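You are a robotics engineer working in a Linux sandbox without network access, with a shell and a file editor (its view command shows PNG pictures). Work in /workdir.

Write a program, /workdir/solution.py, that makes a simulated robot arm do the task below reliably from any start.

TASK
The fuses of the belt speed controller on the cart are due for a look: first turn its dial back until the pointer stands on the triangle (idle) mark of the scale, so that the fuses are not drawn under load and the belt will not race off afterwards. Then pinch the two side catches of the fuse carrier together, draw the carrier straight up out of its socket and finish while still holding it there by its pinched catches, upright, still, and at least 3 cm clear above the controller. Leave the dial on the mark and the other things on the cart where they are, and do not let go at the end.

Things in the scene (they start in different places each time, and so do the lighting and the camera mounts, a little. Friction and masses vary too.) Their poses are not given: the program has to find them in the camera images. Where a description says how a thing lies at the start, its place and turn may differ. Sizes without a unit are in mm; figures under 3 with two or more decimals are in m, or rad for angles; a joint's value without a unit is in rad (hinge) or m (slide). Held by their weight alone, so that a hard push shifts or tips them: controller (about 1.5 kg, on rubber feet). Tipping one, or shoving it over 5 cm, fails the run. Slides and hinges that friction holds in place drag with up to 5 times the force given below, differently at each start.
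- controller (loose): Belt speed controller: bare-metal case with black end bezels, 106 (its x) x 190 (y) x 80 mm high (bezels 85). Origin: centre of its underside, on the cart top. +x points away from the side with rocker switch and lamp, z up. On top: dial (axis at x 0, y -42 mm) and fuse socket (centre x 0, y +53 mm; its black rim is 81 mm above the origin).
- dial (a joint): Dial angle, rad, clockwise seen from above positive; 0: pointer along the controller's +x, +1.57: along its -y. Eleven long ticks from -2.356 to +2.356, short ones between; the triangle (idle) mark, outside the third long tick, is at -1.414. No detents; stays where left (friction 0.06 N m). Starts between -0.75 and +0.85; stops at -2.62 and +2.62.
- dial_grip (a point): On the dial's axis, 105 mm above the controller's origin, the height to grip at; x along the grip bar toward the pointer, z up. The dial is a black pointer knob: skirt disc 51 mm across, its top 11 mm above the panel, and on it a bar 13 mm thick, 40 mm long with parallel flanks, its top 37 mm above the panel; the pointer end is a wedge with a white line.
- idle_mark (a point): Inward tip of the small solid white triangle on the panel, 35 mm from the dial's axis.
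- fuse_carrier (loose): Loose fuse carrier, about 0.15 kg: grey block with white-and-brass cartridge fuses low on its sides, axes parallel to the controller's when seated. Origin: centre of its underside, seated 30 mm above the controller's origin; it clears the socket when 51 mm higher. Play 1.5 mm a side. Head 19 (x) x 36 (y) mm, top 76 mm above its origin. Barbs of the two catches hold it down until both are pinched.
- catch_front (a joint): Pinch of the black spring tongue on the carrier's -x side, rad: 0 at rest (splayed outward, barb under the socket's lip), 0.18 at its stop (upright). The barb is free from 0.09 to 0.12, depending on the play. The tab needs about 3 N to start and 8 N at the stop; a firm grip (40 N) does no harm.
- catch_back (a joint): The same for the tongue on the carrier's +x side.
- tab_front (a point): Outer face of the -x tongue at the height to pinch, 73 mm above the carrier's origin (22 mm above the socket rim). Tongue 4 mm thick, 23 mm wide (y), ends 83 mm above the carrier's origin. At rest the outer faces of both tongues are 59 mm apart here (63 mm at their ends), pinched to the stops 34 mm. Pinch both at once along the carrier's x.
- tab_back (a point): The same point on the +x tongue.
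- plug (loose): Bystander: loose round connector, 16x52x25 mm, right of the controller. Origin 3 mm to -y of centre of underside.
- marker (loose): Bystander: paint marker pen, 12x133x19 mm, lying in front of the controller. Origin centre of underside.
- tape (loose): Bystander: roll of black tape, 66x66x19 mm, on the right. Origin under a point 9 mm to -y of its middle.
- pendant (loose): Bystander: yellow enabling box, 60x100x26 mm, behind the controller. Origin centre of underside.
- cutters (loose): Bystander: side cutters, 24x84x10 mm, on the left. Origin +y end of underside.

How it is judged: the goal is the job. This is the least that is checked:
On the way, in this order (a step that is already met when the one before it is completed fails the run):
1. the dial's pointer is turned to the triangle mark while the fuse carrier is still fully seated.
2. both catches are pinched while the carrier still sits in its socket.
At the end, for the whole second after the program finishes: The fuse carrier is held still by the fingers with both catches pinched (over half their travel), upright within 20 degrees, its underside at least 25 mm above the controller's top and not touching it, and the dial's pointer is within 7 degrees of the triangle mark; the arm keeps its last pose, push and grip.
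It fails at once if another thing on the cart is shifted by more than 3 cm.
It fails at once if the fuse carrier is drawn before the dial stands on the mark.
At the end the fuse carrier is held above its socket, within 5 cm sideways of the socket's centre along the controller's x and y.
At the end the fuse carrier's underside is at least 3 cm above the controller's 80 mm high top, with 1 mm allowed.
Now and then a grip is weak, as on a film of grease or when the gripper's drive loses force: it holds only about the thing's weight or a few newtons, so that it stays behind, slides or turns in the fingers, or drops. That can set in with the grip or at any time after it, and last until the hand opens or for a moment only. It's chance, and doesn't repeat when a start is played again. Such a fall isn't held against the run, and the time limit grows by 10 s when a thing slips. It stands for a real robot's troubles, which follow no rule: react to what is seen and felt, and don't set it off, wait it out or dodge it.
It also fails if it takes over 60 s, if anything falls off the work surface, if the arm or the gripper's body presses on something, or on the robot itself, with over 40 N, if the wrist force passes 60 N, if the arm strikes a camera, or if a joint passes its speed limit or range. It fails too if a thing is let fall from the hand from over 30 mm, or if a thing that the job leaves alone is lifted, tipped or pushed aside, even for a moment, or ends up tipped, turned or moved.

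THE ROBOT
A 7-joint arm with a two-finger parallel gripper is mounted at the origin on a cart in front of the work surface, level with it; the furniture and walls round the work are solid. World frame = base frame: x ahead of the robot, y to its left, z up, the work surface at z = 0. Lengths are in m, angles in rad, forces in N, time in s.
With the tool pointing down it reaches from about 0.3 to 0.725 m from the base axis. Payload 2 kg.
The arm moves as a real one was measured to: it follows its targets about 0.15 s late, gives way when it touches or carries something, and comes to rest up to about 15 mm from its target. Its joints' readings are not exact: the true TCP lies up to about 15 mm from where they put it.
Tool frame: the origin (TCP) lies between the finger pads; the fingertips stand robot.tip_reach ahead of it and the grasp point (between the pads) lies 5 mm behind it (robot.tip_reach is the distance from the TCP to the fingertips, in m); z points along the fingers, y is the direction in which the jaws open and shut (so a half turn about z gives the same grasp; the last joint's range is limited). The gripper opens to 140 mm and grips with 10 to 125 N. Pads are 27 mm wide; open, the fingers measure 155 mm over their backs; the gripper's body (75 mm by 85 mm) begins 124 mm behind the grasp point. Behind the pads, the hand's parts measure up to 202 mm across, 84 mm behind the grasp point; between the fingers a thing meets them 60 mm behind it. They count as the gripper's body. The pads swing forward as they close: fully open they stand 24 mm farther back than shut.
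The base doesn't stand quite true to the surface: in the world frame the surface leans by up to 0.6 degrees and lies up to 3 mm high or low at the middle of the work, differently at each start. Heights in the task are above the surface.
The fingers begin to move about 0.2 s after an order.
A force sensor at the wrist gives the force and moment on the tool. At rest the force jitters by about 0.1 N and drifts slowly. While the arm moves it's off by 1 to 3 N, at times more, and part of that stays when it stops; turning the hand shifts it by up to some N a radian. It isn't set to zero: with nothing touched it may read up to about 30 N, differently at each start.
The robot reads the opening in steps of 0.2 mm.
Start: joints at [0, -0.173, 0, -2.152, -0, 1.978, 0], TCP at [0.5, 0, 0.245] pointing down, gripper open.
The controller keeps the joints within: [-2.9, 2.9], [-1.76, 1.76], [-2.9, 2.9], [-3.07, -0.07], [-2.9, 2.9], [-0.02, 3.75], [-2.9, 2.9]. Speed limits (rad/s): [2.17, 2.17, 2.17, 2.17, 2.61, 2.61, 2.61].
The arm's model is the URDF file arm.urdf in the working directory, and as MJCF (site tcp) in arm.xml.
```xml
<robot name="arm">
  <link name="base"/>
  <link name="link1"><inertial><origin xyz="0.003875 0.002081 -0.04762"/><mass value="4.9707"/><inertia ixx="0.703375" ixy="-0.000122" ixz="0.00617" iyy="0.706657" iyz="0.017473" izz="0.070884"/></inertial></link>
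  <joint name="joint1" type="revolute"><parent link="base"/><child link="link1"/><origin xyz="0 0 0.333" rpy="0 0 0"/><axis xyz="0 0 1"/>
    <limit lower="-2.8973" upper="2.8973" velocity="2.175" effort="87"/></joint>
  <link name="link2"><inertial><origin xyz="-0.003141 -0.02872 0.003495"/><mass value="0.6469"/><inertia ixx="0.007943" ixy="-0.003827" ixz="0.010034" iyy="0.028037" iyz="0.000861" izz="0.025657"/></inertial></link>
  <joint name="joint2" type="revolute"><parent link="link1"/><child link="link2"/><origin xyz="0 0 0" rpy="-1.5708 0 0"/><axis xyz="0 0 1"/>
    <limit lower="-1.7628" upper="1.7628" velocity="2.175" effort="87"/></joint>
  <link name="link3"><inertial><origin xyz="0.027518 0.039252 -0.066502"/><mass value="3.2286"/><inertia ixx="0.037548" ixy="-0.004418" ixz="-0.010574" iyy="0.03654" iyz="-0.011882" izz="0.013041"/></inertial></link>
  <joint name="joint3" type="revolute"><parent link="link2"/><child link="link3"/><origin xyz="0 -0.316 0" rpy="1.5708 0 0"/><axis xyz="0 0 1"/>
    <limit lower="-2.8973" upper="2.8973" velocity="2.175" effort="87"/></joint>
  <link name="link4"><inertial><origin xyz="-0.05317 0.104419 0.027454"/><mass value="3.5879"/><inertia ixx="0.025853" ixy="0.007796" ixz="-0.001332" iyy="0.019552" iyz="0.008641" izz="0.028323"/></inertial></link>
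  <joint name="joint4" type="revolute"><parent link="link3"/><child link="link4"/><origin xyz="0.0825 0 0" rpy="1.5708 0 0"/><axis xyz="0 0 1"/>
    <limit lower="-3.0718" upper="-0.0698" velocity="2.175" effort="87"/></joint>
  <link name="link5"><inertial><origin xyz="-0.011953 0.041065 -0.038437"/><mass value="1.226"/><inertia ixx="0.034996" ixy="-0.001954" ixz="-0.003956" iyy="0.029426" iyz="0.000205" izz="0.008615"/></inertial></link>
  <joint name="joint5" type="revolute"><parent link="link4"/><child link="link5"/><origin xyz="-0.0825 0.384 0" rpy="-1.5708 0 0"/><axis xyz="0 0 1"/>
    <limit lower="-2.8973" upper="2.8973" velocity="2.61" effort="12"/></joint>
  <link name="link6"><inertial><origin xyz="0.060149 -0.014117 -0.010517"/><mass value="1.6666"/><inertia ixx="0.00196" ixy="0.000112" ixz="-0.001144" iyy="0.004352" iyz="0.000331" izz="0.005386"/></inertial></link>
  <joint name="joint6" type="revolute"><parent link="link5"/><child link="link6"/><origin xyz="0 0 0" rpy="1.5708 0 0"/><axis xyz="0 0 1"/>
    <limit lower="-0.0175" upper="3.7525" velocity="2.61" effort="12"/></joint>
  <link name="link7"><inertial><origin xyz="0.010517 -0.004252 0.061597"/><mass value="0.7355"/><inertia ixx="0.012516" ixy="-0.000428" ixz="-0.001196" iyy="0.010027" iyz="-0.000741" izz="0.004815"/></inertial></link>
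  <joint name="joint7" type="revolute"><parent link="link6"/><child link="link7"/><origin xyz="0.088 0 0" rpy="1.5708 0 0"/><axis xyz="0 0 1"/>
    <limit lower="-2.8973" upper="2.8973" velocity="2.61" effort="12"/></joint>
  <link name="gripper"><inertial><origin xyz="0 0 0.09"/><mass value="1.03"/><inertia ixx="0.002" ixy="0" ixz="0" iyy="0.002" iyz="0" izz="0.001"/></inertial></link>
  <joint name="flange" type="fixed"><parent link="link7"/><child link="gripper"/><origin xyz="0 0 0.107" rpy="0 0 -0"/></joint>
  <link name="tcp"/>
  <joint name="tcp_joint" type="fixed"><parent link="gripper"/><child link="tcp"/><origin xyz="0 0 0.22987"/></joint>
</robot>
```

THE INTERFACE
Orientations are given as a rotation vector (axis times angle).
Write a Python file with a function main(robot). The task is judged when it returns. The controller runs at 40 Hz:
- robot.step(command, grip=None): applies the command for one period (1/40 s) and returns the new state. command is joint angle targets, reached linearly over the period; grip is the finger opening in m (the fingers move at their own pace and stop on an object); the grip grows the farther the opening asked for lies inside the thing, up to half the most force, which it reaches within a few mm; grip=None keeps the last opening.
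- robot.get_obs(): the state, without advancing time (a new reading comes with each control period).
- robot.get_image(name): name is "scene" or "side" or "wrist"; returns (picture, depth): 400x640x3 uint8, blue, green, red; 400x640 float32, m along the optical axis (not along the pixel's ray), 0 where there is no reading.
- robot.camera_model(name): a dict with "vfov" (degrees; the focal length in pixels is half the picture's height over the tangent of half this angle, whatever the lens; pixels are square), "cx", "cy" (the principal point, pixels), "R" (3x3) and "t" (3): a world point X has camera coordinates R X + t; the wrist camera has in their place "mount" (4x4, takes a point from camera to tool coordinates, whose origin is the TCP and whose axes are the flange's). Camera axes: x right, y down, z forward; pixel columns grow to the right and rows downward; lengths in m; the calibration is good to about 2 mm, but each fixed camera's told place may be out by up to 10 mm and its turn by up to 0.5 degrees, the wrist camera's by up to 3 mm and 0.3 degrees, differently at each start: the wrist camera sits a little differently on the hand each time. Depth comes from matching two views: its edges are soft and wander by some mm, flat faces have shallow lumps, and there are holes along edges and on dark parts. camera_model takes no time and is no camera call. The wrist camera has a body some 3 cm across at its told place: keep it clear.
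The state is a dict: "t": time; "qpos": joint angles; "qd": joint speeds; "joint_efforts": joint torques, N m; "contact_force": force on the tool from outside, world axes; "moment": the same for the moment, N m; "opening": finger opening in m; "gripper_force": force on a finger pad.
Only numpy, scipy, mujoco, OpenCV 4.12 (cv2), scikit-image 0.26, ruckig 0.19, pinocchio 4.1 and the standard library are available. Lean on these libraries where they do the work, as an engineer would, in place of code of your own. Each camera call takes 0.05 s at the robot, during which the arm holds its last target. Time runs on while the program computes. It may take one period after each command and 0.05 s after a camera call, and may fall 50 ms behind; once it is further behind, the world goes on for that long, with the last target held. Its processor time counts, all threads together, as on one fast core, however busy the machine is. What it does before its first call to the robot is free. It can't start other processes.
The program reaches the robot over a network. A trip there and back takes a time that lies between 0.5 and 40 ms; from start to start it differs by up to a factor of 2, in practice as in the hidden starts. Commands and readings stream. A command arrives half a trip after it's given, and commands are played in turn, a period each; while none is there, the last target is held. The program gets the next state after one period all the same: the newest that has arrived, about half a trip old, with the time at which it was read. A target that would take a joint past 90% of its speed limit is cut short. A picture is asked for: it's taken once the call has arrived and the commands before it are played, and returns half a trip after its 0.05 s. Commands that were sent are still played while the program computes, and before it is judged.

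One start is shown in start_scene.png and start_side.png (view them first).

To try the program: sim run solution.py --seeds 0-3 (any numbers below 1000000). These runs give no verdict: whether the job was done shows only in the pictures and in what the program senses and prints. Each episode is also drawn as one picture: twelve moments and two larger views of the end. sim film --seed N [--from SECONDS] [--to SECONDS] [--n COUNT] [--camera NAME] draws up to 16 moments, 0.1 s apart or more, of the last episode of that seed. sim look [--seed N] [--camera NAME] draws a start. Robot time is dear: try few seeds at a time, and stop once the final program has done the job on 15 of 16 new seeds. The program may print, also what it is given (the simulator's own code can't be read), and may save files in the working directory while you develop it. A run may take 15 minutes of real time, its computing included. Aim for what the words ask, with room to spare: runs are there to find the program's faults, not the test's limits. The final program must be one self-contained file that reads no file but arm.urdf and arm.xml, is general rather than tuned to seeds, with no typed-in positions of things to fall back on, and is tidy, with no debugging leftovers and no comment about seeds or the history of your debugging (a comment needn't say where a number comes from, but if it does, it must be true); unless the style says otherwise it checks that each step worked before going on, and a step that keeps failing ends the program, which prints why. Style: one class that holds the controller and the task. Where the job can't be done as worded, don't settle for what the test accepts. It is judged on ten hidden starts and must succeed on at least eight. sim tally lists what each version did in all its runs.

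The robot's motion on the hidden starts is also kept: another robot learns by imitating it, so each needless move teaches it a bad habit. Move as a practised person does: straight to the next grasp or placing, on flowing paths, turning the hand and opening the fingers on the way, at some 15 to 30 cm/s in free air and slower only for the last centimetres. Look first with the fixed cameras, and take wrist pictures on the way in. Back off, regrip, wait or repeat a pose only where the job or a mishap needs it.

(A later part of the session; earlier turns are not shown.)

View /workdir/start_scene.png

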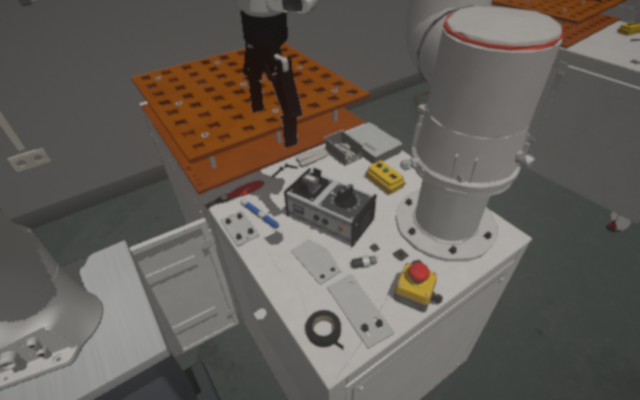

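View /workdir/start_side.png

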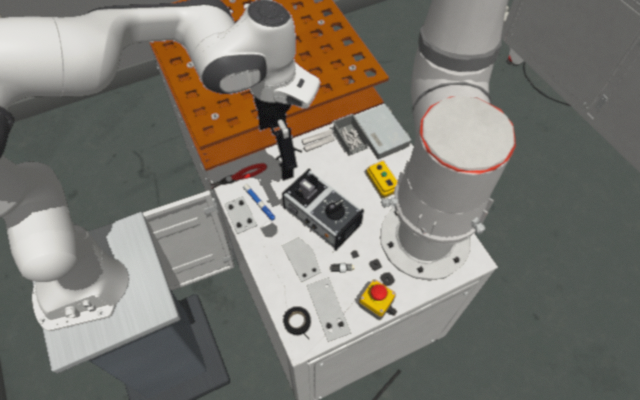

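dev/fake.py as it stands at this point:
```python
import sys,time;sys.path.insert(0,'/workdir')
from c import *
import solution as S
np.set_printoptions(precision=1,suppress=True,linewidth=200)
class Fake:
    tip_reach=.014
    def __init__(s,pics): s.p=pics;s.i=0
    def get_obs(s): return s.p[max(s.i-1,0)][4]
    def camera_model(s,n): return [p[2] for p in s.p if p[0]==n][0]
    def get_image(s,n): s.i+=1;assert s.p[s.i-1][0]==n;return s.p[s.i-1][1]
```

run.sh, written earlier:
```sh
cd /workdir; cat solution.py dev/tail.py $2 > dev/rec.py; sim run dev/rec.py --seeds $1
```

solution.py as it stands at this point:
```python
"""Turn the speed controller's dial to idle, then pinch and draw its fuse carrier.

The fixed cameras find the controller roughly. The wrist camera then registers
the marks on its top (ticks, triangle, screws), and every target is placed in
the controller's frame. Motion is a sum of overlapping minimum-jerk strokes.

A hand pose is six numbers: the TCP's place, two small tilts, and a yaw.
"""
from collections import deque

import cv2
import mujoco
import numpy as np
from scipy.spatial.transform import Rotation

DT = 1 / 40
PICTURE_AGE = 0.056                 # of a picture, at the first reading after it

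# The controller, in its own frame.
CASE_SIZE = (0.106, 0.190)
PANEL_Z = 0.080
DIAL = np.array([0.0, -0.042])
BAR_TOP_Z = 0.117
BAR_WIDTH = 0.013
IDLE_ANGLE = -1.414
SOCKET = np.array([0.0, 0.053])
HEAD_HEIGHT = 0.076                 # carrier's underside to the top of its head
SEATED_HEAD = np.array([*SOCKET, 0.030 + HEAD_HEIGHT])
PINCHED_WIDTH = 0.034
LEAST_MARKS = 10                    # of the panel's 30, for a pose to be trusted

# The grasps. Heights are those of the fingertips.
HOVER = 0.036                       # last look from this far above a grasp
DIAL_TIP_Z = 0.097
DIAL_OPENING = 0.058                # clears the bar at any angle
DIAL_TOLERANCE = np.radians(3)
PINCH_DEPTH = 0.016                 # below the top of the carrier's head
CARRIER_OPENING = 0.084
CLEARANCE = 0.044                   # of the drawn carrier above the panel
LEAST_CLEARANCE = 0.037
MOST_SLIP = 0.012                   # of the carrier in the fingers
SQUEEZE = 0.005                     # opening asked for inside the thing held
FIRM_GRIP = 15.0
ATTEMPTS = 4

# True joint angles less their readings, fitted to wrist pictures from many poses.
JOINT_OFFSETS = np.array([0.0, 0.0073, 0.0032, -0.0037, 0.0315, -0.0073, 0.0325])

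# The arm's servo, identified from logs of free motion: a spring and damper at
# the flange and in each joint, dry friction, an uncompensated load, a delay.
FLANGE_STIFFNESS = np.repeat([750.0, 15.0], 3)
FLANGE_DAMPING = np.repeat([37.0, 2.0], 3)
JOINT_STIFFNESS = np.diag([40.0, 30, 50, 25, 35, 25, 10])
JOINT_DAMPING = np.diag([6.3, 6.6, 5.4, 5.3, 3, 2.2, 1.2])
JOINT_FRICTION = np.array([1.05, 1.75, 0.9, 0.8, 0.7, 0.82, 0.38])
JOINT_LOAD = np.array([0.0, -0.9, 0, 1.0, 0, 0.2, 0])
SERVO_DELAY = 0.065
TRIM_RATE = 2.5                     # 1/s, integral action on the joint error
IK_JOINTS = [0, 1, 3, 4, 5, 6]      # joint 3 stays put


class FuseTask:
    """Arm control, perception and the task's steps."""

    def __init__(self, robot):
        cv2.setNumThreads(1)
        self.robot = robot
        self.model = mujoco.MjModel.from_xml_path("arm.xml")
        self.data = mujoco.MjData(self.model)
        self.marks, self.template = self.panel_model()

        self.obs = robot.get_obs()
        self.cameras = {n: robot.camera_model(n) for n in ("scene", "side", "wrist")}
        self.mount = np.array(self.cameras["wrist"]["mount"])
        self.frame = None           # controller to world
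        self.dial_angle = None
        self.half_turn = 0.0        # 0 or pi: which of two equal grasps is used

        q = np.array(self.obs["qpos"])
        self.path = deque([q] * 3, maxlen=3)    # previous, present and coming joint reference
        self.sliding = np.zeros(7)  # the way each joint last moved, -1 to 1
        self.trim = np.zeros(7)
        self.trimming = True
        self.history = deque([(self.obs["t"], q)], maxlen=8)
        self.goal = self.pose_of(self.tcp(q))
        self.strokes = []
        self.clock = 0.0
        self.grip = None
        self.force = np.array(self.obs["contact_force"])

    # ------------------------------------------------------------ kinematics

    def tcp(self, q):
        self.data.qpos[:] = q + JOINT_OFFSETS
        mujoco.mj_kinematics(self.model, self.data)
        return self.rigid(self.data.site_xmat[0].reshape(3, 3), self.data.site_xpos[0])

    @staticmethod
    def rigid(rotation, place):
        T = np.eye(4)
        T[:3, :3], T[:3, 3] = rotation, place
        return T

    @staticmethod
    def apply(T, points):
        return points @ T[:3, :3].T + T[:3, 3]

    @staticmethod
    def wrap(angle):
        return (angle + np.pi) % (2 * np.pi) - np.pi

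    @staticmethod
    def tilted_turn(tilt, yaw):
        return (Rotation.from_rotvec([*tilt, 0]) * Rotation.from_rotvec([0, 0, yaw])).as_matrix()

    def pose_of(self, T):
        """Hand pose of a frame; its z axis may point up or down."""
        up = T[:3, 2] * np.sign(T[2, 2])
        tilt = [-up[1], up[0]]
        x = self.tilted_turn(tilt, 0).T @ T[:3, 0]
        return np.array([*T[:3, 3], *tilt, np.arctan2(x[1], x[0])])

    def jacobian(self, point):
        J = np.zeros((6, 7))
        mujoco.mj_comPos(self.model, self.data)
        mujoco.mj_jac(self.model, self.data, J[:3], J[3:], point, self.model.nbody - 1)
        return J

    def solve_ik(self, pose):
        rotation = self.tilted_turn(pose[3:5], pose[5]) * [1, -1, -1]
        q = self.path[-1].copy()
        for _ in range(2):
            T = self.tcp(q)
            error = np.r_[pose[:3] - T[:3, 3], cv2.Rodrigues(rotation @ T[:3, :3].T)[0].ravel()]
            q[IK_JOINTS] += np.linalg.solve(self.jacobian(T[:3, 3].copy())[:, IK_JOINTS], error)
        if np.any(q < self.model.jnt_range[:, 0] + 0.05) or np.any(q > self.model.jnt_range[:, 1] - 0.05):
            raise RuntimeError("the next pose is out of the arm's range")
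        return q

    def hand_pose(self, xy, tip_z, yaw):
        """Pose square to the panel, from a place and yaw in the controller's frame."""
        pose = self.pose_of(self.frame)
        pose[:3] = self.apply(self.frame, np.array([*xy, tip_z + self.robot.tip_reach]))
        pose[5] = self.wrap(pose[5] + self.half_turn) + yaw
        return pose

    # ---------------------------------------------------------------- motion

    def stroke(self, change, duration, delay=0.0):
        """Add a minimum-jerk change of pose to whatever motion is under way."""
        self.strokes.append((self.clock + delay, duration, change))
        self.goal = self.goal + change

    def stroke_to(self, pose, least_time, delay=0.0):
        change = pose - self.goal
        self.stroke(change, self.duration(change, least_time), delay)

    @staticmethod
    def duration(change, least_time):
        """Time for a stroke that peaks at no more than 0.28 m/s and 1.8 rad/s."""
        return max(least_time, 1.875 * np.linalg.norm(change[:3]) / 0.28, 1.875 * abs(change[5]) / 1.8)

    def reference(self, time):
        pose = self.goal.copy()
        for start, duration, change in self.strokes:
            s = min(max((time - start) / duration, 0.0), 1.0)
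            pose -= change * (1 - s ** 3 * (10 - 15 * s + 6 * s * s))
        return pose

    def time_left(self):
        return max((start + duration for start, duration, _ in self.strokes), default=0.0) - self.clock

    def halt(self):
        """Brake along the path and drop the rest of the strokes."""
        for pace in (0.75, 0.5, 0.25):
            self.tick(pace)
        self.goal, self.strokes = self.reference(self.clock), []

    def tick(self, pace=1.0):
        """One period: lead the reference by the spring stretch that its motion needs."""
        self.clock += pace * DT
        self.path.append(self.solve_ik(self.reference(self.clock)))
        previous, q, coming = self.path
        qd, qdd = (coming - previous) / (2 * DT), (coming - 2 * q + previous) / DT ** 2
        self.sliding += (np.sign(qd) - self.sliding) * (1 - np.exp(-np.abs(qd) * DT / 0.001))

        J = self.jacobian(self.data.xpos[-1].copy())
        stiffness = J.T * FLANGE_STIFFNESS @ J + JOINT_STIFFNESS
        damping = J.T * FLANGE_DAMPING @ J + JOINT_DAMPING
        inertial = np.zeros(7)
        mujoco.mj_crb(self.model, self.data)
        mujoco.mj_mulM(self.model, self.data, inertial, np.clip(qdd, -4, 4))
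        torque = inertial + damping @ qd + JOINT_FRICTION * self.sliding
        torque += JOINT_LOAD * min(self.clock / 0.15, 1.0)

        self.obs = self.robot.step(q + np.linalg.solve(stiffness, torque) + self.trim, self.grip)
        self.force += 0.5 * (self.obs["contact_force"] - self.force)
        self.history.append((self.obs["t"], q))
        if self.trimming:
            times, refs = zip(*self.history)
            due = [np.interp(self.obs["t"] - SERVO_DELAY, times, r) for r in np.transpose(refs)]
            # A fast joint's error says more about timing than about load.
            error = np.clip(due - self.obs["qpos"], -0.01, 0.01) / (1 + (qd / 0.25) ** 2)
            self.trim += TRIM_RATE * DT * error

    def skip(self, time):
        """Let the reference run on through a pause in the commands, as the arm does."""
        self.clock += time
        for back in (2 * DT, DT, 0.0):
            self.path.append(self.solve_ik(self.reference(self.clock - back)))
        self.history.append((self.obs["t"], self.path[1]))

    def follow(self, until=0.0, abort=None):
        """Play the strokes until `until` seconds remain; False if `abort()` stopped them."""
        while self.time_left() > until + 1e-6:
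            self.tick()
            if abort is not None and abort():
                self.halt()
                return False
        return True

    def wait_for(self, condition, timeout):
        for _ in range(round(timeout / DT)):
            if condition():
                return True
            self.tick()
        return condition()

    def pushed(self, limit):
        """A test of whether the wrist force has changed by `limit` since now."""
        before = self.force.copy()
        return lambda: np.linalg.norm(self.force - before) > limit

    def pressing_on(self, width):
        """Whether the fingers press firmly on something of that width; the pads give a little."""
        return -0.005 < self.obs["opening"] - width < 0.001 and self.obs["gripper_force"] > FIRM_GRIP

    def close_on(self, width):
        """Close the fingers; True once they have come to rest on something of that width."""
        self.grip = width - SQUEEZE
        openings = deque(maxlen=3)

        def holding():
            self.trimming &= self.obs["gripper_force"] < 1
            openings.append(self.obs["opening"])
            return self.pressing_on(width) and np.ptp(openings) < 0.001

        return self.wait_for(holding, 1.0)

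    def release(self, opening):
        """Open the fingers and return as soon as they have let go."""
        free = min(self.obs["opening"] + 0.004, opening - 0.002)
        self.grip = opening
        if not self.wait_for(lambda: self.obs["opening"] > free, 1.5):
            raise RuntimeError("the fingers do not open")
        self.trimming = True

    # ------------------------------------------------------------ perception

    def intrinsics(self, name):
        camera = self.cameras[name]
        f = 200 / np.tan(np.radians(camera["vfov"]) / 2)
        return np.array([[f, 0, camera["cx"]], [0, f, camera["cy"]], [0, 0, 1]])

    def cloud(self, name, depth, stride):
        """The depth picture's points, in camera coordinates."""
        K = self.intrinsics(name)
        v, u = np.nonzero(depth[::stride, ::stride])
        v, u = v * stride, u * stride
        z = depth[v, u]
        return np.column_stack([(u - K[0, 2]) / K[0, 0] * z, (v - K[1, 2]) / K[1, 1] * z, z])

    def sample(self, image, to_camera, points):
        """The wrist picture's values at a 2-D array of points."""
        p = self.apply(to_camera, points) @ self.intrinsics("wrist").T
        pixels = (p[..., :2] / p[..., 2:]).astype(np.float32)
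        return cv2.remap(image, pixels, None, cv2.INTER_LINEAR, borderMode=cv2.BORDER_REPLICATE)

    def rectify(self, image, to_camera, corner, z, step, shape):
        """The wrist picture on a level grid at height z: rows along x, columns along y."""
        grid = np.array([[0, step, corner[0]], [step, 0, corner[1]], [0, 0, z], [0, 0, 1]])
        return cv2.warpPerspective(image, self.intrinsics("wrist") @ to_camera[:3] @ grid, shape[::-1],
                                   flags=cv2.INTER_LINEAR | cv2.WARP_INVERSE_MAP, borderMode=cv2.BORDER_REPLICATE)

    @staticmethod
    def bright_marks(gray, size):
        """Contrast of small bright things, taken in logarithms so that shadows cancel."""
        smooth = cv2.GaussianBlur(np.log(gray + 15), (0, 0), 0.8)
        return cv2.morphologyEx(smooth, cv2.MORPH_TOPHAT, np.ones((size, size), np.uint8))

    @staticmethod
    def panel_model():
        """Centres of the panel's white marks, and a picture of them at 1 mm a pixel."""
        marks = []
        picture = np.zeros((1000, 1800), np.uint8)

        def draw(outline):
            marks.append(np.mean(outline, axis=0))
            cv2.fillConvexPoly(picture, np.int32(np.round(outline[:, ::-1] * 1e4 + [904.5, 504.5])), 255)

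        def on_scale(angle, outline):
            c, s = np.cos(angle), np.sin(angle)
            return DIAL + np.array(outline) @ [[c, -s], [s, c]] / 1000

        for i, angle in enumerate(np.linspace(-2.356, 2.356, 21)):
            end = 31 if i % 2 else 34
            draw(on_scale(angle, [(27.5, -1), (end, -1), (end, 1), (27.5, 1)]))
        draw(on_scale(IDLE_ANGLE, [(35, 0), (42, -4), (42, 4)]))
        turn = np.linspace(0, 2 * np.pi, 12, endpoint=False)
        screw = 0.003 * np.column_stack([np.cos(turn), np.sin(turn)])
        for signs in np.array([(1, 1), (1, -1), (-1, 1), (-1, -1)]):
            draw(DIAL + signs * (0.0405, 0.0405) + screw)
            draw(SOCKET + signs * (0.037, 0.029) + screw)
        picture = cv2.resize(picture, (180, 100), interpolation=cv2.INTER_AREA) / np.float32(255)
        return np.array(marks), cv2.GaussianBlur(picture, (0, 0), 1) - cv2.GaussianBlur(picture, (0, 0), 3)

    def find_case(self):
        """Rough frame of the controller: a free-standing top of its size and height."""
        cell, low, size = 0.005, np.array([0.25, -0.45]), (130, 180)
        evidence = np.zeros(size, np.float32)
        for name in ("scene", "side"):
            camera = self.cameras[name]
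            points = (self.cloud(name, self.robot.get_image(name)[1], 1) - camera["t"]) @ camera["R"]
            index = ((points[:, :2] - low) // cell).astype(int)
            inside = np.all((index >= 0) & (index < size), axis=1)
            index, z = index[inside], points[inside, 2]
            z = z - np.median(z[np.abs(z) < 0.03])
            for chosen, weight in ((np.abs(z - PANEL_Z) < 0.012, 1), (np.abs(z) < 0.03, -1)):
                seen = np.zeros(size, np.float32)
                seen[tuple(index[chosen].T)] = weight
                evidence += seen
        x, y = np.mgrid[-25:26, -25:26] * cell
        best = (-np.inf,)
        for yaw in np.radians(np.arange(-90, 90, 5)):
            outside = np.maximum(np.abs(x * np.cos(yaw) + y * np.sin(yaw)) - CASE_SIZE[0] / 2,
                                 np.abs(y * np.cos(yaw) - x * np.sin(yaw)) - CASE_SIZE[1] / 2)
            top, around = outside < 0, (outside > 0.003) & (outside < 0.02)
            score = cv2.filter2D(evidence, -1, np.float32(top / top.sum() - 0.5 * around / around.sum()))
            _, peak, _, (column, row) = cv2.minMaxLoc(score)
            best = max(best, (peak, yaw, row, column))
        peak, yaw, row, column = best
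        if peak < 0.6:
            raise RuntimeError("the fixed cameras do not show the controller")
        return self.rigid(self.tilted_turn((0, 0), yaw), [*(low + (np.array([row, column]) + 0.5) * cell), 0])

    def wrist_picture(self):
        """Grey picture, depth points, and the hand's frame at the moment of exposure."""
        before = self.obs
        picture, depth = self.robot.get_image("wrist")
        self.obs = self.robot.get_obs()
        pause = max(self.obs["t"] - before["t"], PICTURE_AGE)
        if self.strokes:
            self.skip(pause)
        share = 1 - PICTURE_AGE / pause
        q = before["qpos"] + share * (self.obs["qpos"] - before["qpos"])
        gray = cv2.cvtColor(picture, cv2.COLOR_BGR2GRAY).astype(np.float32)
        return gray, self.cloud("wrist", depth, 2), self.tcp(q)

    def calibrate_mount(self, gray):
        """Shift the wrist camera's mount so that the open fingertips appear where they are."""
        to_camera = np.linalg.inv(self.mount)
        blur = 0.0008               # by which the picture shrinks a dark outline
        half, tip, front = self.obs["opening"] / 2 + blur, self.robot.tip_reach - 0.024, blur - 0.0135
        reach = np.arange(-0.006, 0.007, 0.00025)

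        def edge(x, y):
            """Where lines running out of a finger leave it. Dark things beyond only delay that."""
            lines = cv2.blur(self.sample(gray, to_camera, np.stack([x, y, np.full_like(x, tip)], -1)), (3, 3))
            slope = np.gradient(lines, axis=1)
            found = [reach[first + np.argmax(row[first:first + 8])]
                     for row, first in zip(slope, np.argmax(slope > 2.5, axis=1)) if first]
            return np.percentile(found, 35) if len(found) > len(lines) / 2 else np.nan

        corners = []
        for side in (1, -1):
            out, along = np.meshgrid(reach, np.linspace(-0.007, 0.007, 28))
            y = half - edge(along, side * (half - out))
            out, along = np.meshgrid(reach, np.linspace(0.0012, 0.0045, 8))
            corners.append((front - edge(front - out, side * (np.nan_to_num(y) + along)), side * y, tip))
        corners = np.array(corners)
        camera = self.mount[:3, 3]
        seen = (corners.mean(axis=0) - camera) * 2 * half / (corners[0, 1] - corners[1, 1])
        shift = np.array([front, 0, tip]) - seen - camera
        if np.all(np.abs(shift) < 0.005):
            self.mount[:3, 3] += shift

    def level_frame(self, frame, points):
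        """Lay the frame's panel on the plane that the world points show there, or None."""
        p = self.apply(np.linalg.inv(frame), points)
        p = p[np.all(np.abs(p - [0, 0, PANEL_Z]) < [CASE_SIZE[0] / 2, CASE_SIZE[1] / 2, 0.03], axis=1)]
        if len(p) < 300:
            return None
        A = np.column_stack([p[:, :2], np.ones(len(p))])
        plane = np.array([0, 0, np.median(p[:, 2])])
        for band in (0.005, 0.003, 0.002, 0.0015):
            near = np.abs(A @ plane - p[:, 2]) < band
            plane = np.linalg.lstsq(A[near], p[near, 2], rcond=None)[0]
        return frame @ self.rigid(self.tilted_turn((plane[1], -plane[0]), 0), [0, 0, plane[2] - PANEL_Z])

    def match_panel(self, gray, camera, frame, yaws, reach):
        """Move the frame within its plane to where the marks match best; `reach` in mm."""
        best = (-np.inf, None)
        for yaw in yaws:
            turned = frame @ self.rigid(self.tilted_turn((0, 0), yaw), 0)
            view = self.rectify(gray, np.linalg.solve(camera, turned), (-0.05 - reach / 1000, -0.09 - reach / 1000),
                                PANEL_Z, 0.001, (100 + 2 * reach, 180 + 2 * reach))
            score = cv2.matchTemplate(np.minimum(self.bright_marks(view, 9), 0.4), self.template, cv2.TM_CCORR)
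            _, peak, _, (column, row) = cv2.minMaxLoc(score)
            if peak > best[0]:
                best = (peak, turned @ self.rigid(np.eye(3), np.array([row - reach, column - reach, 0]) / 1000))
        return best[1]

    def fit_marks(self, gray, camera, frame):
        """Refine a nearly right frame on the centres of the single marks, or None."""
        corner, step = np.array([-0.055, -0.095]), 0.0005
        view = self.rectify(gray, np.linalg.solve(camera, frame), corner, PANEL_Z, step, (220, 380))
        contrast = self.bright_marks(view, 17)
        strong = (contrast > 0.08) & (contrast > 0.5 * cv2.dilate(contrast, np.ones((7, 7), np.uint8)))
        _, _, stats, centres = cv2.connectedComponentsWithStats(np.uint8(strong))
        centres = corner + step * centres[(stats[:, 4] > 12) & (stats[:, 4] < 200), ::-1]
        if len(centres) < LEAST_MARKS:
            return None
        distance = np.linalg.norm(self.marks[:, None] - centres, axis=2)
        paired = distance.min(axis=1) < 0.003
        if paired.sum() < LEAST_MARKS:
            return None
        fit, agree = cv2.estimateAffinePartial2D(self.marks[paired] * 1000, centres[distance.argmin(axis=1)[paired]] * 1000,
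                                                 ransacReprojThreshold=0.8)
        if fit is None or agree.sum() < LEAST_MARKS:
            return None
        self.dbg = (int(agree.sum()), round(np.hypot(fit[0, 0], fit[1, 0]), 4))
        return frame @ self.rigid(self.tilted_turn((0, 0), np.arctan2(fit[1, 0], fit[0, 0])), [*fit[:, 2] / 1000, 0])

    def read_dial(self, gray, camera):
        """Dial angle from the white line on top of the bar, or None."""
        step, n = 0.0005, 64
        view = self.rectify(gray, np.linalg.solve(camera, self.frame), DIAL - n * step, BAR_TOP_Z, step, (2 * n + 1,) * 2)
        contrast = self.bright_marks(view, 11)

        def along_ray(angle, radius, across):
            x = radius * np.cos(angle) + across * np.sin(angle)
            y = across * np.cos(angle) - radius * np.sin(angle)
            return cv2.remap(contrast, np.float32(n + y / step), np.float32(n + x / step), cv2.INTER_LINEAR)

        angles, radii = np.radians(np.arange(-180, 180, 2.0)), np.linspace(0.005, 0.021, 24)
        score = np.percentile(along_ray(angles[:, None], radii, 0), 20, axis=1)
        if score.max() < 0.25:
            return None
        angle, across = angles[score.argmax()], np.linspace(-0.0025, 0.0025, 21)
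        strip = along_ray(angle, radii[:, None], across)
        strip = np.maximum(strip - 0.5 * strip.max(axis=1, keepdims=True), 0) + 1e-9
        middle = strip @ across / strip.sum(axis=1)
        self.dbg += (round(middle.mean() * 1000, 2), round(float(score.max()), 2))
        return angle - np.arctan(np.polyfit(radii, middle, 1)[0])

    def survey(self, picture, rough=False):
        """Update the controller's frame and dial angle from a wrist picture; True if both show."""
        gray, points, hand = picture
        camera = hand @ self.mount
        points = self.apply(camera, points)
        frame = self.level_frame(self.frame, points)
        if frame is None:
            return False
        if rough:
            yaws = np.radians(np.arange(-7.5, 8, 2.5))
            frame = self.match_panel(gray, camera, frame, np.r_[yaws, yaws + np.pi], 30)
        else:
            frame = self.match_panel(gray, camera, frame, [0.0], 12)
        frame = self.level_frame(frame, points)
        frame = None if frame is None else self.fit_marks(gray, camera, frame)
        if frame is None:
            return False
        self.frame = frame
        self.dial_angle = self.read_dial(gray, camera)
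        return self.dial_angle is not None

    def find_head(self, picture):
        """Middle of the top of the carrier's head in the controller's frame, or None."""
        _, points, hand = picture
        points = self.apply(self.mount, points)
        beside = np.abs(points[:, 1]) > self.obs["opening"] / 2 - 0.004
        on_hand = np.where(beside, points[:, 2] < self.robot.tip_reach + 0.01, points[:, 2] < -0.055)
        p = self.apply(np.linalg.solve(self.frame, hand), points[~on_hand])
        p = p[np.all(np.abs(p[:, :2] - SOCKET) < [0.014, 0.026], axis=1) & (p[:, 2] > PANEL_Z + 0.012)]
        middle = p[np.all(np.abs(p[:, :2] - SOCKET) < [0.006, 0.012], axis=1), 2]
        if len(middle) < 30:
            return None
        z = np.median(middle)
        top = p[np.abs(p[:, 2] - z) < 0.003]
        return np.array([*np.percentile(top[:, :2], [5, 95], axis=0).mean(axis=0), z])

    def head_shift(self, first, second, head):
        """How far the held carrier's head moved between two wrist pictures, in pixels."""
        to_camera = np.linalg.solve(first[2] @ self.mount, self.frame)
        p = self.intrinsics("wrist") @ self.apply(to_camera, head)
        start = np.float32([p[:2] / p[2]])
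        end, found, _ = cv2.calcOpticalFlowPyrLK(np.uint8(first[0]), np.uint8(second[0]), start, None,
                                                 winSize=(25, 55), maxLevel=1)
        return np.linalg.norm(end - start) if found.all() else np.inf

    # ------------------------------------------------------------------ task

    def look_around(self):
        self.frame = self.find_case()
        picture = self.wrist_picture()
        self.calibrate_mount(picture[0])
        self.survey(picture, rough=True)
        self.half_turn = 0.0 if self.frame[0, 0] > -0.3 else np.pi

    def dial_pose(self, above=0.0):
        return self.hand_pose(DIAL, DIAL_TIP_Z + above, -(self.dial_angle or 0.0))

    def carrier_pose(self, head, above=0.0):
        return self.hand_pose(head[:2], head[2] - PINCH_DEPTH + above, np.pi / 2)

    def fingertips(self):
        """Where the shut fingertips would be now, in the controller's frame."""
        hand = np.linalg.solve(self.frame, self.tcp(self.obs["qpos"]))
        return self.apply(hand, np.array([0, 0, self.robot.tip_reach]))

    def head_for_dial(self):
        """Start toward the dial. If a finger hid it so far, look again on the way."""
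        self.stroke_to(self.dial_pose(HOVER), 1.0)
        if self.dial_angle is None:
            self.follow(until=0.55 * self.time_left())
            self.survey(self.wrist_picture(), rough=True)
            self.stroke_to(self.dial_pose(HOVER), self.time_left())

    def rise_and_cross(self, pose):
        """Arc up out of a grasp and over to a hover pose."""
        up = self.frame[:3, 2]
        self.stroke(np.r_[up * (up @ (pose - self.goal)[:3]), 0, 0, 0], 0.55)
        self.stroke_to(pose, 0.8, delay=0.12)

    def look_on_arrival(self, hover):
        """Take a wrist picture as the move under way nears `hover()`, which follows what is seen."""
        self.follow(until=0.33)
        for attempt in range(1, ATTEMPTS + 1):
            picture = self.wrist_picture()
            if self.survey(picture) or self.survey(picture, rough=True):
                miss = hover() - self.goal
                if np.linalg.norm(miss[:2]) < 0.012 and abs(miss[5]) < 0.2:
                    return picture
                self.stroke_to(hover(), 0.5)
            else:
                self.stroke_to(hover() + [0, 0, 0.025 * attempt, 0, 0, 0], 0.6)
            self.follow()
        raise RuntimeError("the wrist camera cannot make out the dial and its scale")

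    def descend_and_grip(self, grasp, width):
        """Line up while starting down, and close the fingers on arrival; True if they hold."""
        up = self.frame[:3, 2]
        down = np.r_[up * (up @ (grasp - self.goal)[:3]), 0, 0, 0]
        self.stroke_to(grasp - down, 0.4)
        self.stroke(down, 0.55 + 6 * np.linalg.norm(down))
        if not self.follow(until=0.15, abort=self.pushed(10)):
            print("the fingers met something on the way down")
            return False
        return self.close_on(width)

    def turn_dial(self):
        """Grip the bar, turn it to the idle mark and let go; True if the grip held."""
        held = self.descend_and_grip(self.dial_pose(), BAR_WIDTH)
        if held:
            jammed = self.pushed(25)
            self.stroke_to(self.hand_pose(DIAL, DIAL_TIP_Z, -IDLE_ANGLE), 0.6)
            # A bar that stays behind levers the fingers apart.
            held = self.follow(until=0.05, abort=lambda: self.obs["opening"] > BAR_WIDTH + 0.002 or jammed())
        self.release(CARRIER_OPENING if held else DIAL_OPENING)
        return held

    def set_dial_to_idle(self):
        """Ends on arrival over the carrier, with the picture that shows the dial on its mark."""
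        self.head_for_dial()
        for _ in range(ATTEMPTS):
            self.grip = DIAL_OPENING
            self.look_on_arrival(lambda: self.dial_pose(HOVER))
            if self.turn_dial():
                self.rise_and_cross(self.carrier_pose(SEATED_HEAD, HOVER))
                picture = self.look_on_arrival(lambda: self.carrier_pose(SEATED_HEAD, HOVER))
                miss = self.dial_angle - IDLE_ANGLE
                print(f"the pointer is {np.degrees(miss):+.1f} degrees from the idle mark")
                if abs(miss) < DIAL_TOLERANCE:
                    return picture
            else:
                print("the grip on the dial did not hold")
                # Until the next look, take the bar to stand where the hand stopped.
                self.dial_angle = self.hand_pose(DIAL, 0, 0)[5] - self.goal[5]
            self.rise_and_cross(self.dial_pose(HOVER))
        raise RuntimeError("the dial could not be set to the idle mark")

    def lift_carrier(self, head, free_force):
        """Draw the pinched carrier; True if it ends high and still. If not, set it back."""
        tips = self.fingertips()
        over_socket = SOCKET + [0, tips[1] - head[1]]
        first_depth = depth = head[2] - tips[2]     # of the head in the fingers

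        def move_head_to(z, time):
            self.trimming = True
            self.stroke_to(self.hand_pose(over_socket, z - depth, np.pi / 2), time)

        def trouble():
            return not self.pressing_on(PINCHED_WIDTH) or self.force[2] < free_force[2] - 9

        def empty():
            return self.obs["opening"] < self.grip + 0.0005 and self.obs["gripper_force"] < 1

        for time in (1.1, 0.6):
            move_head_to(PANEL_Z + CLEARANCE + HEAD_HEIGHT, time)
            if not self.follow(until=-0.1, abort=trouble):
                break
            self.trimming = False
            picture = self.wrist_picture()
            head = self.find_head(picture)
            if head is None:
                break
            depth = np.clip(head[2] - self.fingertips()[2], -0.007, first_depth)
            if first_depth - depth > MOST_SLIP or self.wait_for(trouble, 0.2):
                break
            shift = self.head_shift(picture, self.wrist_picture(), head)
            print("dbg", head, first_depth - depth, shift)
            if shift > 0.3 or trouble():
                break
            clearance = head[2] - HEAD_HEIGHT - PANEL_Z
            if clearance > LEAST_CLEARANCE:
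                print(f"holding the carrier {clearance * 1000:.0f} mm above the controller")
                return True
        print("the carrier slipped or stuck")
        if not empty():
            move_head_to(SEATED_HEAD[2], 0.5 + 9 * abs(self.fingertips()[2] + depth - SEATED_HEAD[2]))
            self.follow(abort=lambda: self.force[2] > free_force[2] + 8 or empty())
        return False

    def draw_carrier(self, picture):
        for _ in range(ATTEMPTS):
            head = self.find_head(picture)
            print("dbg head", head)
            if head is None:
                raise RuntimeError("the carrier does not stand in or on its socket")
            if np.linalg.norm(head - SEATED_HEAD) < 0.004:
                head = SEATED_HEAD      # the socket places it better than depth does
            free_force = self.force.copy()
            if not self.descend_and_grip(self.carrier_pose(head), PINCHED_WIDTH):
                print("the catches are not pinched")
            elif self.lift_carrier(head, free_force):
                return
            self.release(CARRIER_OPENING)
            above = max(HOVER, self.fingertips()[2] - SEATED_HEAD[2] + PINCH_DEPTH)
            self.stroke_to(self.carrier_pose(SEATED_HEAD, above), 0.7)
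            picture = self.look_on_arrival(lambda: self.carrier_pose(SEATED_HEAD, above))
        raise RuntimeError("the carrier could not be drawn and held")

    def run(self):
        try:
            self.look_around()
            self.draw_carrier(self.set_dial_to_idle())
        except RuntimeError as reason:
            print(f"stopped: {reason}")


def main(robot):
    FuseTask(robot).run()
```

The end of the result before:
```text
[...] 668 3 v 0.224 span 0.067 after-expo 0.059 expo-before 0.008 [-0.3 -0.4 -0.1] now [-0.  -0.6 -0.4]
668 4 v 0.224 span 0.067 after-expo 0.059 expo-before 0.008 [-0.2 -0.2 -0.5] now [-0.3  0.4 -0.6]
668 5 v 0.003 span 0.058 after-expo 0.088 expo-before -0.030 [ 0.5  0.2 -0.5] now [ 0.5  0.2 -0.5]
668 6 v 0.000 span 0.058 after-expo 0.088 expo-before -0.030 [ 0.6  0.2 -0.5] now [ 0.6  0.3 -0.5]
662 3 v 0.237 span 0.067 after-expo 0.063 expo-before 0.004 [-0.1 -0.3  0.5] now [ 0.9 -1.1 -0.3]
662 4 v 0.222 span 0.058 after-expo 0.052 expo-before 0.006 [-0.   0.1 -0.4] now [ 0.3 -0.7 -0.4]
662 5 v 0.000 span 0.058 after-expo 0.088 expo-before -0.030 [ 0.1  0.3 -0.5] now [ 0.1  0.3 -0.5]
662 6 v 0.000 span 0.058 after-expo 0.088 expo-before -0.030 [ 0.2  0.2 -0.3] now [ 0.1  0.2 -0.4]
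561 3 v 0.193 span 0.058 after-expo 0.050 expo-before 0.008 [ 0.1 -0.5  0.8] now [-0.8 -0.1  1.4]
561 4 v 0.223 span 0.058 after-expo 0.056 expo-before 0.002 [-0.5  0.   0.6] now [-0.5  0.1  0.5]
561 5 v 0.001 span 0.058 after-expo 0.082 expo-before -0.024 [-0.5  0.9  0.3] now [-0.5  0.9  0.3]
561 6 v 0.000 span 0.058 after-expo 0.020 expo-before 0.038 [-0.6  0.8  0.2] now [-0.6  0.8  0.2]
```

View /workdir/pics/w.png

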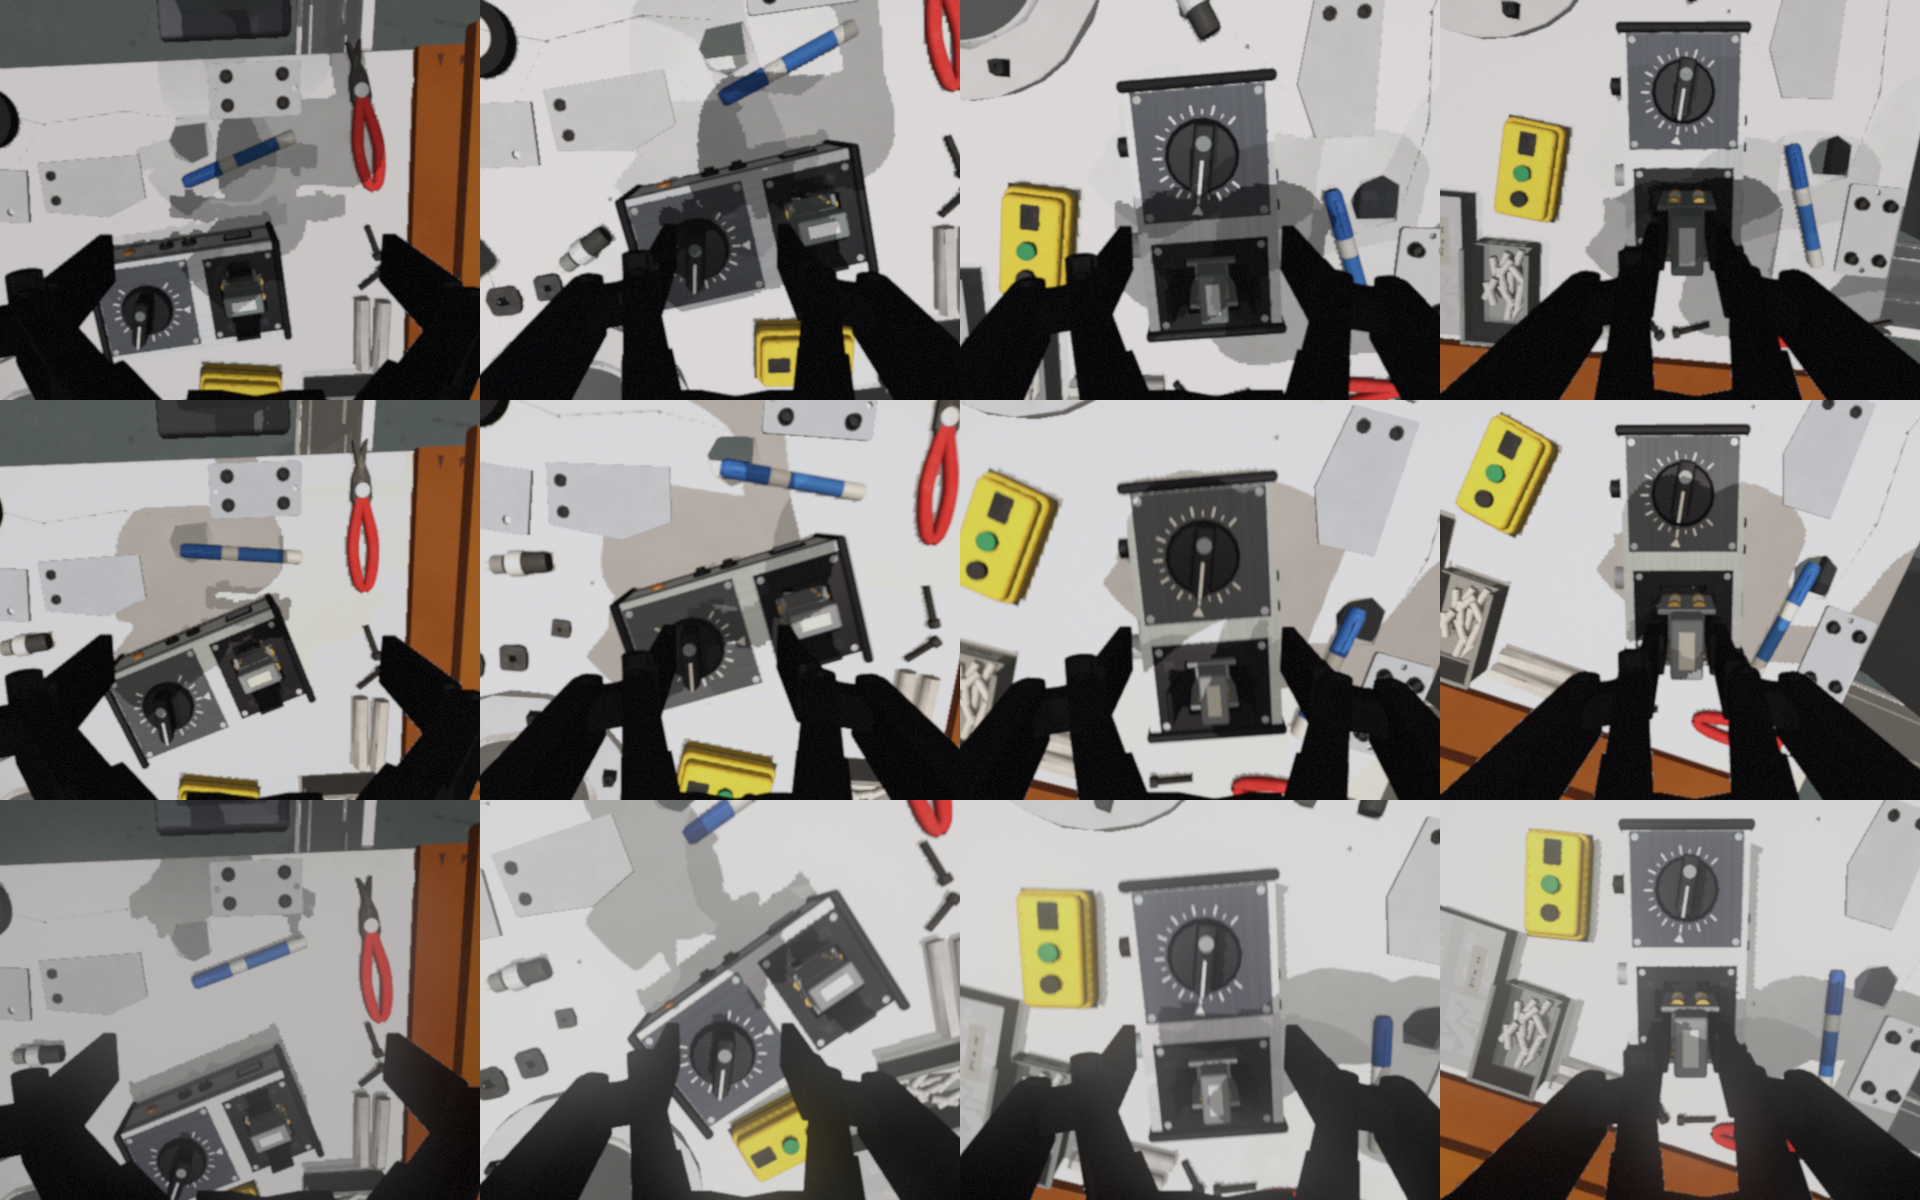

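```bash
cd /workdir; python - <<'E'
s=open('solution.py').read()
def rep(a,b):
    global s
    assert s.count(a)>=1,(a,s.count(a))
    s=s.replace(a,b)
rep('CARRIER_OPENING = 0.084\n','')
rep('DIAL_TIP_Z = 0.097\n','WIDE_OPENING = 0.084                # clears the catches and leaves the camera a view\nDIAL_TIP_Z = 0.097\n')
rep('self.release(CARRIER_OPENING if held else DIAL_OPENING)','self.release()')
rep('self.release(CARRIER_OPENING)','self.release()')
rep('def release(self, opening)','def release(self)')
rep('''0.004, opening - 0.002)
        self.grip = opening''','''0.004, WIDE_OPENING - 0.002)
        self.grip = WIDE_OPENING''')
rep('''        for _ in range(ATTEMPTS):
            self.grip = DIAL_OPENING
''','''        for _ in range(ATTEMPTS):
''')
rep('''self.dial_pose(HOVER), self.time_left())
''','''self.dial_pose(HOVER), self.time_left())
        self.grip = WIDE_OPENING
''')
rep('''        held = self.descend_and_grip(self.dial_pose(), BAR''','''        self.grip = DIAL_OPENING
        held = self.descend_and_grip(self.dial_pose(), BAR''')
rep('''        self.sliding += (np.sign(qd) - self.sliding) * (1 - np.exp(-np.abs(qd) * DT / 0.001))
''','''        error = self.joint_error() if self.trimming else np.zeros(7)
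        wanted = qd + CATCH_UP_RATE * error
        self.sliding += (np.sign(wanted) - self.sliding) * (1 - np.exp(-np.abs(wanted) * DT / 0.001))
        # A fast joint's error says more about timing than about load.
        self.trim += TRIM_RATE * DT * error / (1 + (qd / 0.25) ** 2)
''')
a=s.index('        if self.trimming:\n');b=s.index('    def skip')
s=s[:a]+'''
    def joint_error(self):
        """Where the joints should be by now, less where they are."""
        times, path = zip(*self.history)
        due = [np.interp(self.obs["t"] - SERVO_DELAY, times, joint) for joint in np.transpose(path)]
        return np.clip(due - self.obs["qpos"], -0.01, 0.01)

'''+s[b:]
rep('IK_JOINTS =','CATCH_UP_RATE = 3.0                 # 1/s, how far that error steers the friction term\nIK_JOINTS =')
open('solution.py','w').write(s)
E
cat > dev/simarm.py <<'E'
from fake import *
class Arm:
    tip_reach=.014
    def __init__(s,fs=1):
        s.m=mujoco.MjModel.from_xml_path('arm.xml');s.d=mujoco.MjData(s.m);s.m.opt.timestep=.0025;s.m.opt.gravity[:]=0;s.m.opt.integrator=3
        s.m.dof_frictionloss[:]=np.array([1.15,1.87,1.0,.82,.75,.84,.385])*fs;s.m.dof_solref[:]=[.005,1];s.m.dof_solimp[:,:2]=[.99,.999]
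        s.m.dof_damping[:]=[6.3,6.6,5.4,5.3,3,2.2,1.2]
        s.d.qpos[:]=[0,-.174,0,-2.154,0,1.978,0];s.ct=[0];s.cq=[s.d.qpos.copy()];s.load=0;s.log=[]
    def get_obs(s): return dict(t=s.d.time,qpos=s.d.qpos.copy(),contact_force=np.zeros(3),opening=.1,gripper_force=0)
    def camera_model(s,n): return dict(mount=np.eye(4))
    def run(s,T):
        J=np.zeros((6,7));ct=s.ct[-8:];cq=np.array(s.cq[-8:])
        for i in range(round(T/.0025)):
            mujoco.mj_step1(s.m,s.d);mujoco.mj_jac(s.m,s.d,J[:3],J[3:],s.d.xpos[-1],s.m.nbody-1)
            e=np.array([np.interp(s.d.time-.068,ct,cq[:,j]) for j in range(7)])-s.d.qpos
            s.d.qfrc_applied[:]=J.T@(S.FLANGE_STIFFNESS*(J@e)-S.FLANGE_DAMPING*(J@s.d.qvel)+[0,0,-s.load,0,0,0])+S.JOINT_STIFFNESS@e-S.JOINT_LOAD*min(1,s.d.time/.2)
            mujoco.mj_step2(s.m,s.d)
    def step(s,q,g):
        s.ct.append(s.d.time+.025);s.cq.append(q);s.run(.025);return s.get_obs()
    def hold(s): s.ct.append(s.d.time+.065);s.cq.append(s.cq[-1]);s.run(.065)
def trial(seed,verbose=False):
    g=np.random.default_rng(seed);r=Arm(g.uniform(.95,1.1));t=S.FuseTask(r);t.frame=t.rigid(t.tilted_turn(g.uniform(-.01,.01,2),g.uniform(0,.5)),[g.uniform(.58,.645),g.uniform(-.055,0),0]);t.dial_angle=g.uniform(-.75,.85)
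    out=[]
    def pic(): r.hold();t.obs=r.get_obs();t.skip(.065)
    def err(): return np.linalg.solve(t.frame[:3,:3],t.tcp(t.obs['qpos'])[:3,3]-t.goal[:3])*1000
    t.close_on=lambda w:t.follow(until=-.2)
    t.head_for_dial();t.follow(until=.33);pic();t.descend_and_grip(t.dial_pose(),0);out.append(err())
    t.trimming=False;t.stroke_to(t.hand_pose(S.DIAL,S.DIAL_TIP_Z,1.414),.6);t.follow(until=-.2);t.trimming=True
    t.rise_and_cross(t.carrier_pose(S.SEATED_HEAD,S.HOVER));t.follow(until=.33);pic();t.descend_and_grip(t.carrier_pose(S.SEATED_HEAD),0);out.append(err())
    t.trimming=False;t.follow(until=-.4);t.trimming=True;r.load=1.5
    t.stroke_to(t.carrier_pose(S.SEATED_HEAD,.094),1.1);t.follow(until=.45);out.append(err()*[1,1,0]);t.follow(until=-.1);out.append(err());t.trimming=False;t.follow(until=-.4);a=err();r.run(1);t.obs=r.get_obs();out.append(err()-a)
    return np.concatenate(out)
for tr,cu in [(2.5,0),(2.5,3),(1,3),(1,8),(0,8),(.5,15),(1.5,15)]:
    S.TRIM_RATE=tr;S.CATCH_UP_RATE=cu
    E=np.array([trial(i) for i in range(6)]);print(tr,cu,np.sqrt((E**2).mean(0)))
E
python dev/simarm.py
```

```text
2.5 0 [0.3 1.  0.2 0.3 1.1 0.4 1.1 0.7 0.  0.4 0.9 0.4 0.  0.  0.1]
2.5 3 [0.1 0.5 0.2 0.3 0.4 0.4 1.2 0.6 0.  0.2 0.3 0.4 0.  0.1 0.1]
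1 3 [0.2 0.5 0.1 0.3 0.6 0.1 0.8 0.3 0.  0.4 0.5 0.6 0.  0.1 0.1]
1 8 [0.1 0.4 0.1 0.3 0.3 0.2 0.8 0.4 0.  0.4 0.4 0.7 0.  0.1 0.1]
0 8 [0.5 0.5 0.4 0.4 0.4 0.3 0.4 0.2 0.  0.3 0.4 2.  0.  0.1 0.1]
0.5 15 [0.2 0.2 0.2 0.2 0.2 0.2 0.7 0.3 0.  0.4 0.4 1.4 0.  0.1 0.1]
1.5 15 [0.1 0.4 0.1 0.2 0.2 0.4 0.9 0.4 0.  0.3 0.2 0.2 0.  0.1 0.1]
```

```bash
cd /workdir; sed -i 's/^TRIM_RATE = 2.5/TRIM_RATE = 1.0/; s/^CATCH_UP_RATE = 3.0/CATCH_UP_RATE = 8.0/' solution.py
cat > dev/inj.py <<'E'

# development only: loosen the fingers once in the turn and once in the lift
_step=Rec.step
def step(s,q,g=None):
    t=s.task;st=s.__dict__.setdefault('st',{'mode':int(abs(t.obs['contact_force'][0])*1e5)%2 if MODE is None else MODE})
    now=t.obs['t']
    if t.frame is not None and g is not None:
        if g<.01 and t.obs['gripper_force']>30: st.setdefault('a',now)
        if .02<g<.03 and t.fingertips()[2]>LEVEL: st.setdefault('b',now)
        if DIALSLIP and 'a' in st and now>st['a']+.5 and 'a_end' not in st:
            if g>.05: st['a_end']=1
            else: g=.03
        if 'b' in st and now<st['b']+.5 and g<.03: g=.07
    return _step(s,q,g)
Rec.step=step
MODE=0
E
(cat dev/inj.py; echo 'LEVEL=.10;DIALSLIP=True') > dev/i1.py; (cat dev/inj.py; echo 'LEVEL=.178;DIALSLIP=False') > dev/i2.py
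sh dev/run.sh 10 dev/i1.py; sh dev/run.sh 11-12 dev/i2.py
```

```text
seed 10: ran (13.86 s, 0.23 s of it while the program computed)
  peaks (forces smoothed over 0.04 s; joint_speed as a share of its limit): {'wrist_N': 21.34, 'joint_speed': 0.71}
  printed:
      survey 0.33 True [ 0.6129 -0.007   0.0039  0.0043  0.0069  0.0697] -0.22413075111575445 [26.0, 0.9978, 0.15, 0.93]
      survey 1.23 True [ 0.6121 -0.0068  0.0044  0.0029  0.0069  0.0652] -0.21632355534616246 [17.0, 0.9988, -0.15, 1.04]
    the grip on the dial did not hold
      survey 4.05 True [ 0.6129 -0.0073  0.0032  0.0027  0.0065  0.068 ] -0.7564575059933053 [18.0, 0.9976, 0.31, 0.85]
      survey 4.61 True [ 0.613  -0.0076  0.0033 -0.0003  0.0042  0.0702] -0.7675272971350511 [17.0, 0.9976, 0.26, 0.87]
      survey 7.24 True [ 0.6131 -0.0082  0.0033  0.0059  0.0056  0.0652] -1.4108392262332023 [28.0, 0.9979, -0.22, 1.22]
    the pointer is +0.2 degrees from the idle mark
    dbg head [0.0001 0.0513 0.1054]
    the carrier slipped or stuck
      survey 10.45 True [ 0.6132 -0.0068  0.0033  0.0055  0.0052  0.0675] -1.416983400647671 [28.0, 0.9972, 0.24, 1.1]
    dbg head [-0.0002  0.0538  0.1206]
    the fingers met something on the way down
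    the catches are not pinched
    stopped: the fingers do not open
    tag 299 mount [-1.3913 -1.8555 -1.783 ]
seed 10 drawn, picture: /workdir/pics/film_21_10.png
1 run
seed 11: ran (13.36 s, 0.34 s of it while the program computed)
  peaks (forces smoothed over 0.04 s; joint_speed as a share of its limit): {'wrist_N': 5.99, 'joint_speed': 0.69}
  printed:
      survey 0.51 True [ 0.6037 -0.0646 -0.0019  0.007  -0.007   0.0138] 0.6258885415276518 [20.0, 1.0004, -0.01, 0.98]
      survey 1.49 True [ 0.6039 -0.0658 -0.0008  0.0041 -0.0063  0.0095] 0.652226213242239 [20.0, 0.9942, -0.03, 0.68]
      survey 5.62 True [ 0.6026 -0.0646 -0.0018 -0.0005  0.0021  0.0122] -1.4019072664728751 [21.0, 1.0025, 0.07, 1.07]
    the pointer is +0.7 degrees from the idle mark
    dbg head [0.0004 0.0492 0.1057]
    the carrier slipped or stuck
      survey 9.36 True [ 0.6026 -0.0653 -0.0017 -0.0005  0.0021  0.0124] -1.4011824352927331 [25.0, 1.0024, 0.02, 1.27]
    dbg head [-0.0003  0.0543  0.1176]
    dbg [0.0005 0.052  0.1955] 0.004591386340791065 0.082302794
    holding the carrier 39 mm above the controller
    tag 885 mount [-2.2944  1.7913 -1.4239]
seed 12: ran (12.42 s, 0.37 s of it while the program computed)
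  peaks (forces smoothed over 0.04 s; joint_speed as a share of its limit): {'wrist_N': 5.86, 'joint_speed': 0.69}
  printed:
      survey 0.38 True [ 0.6136  0.0051 -0.0001 -0.0041 -0.0071  0.0796] -0.10213740761092324 [25.0, 1.0063, -0.13, 0.94]
      survey 1.28 True [ 0.6133  0.0056 -0.     -0.0043 -0.0063  0.08  ] -0.10087571681512587 [21.0, 1.0054, 0.11, 1.09]
      survey 4.62 True [ 0.6123  0.0049  0.0002 -0.0026 -0.0075  0.0777] -1.4048680073163256 [28.0, 1.0074, 0.1, 1.08]
    the pointer is +0.5 degrees from the idle mark
    dbg head [0.     0.0516 0.1058]
    the carrier slipped or stuck
      survey 8.35 True [ 0.6122  0.0059  0.0002 -0.0022 -0.0075  0.0804] -1.4128264757616065 [30.0, 1.007, 0.12, 0.89]
    dbg head [0.0012 0.0529 0.118 ]
    dbg [0.0006 0.0528 0.1953] 0.004772403504047826 0.018061154
    holding the carrier 39 mm above the controller
    tag 468 mount [ 0.8713 -0.1595  1.7518]
seed 11 drawn, picture: /workdir/pics/film_23_11.png
seed 12 drawn, picture: /workdir/pics/film_23_12.png
2 run
```

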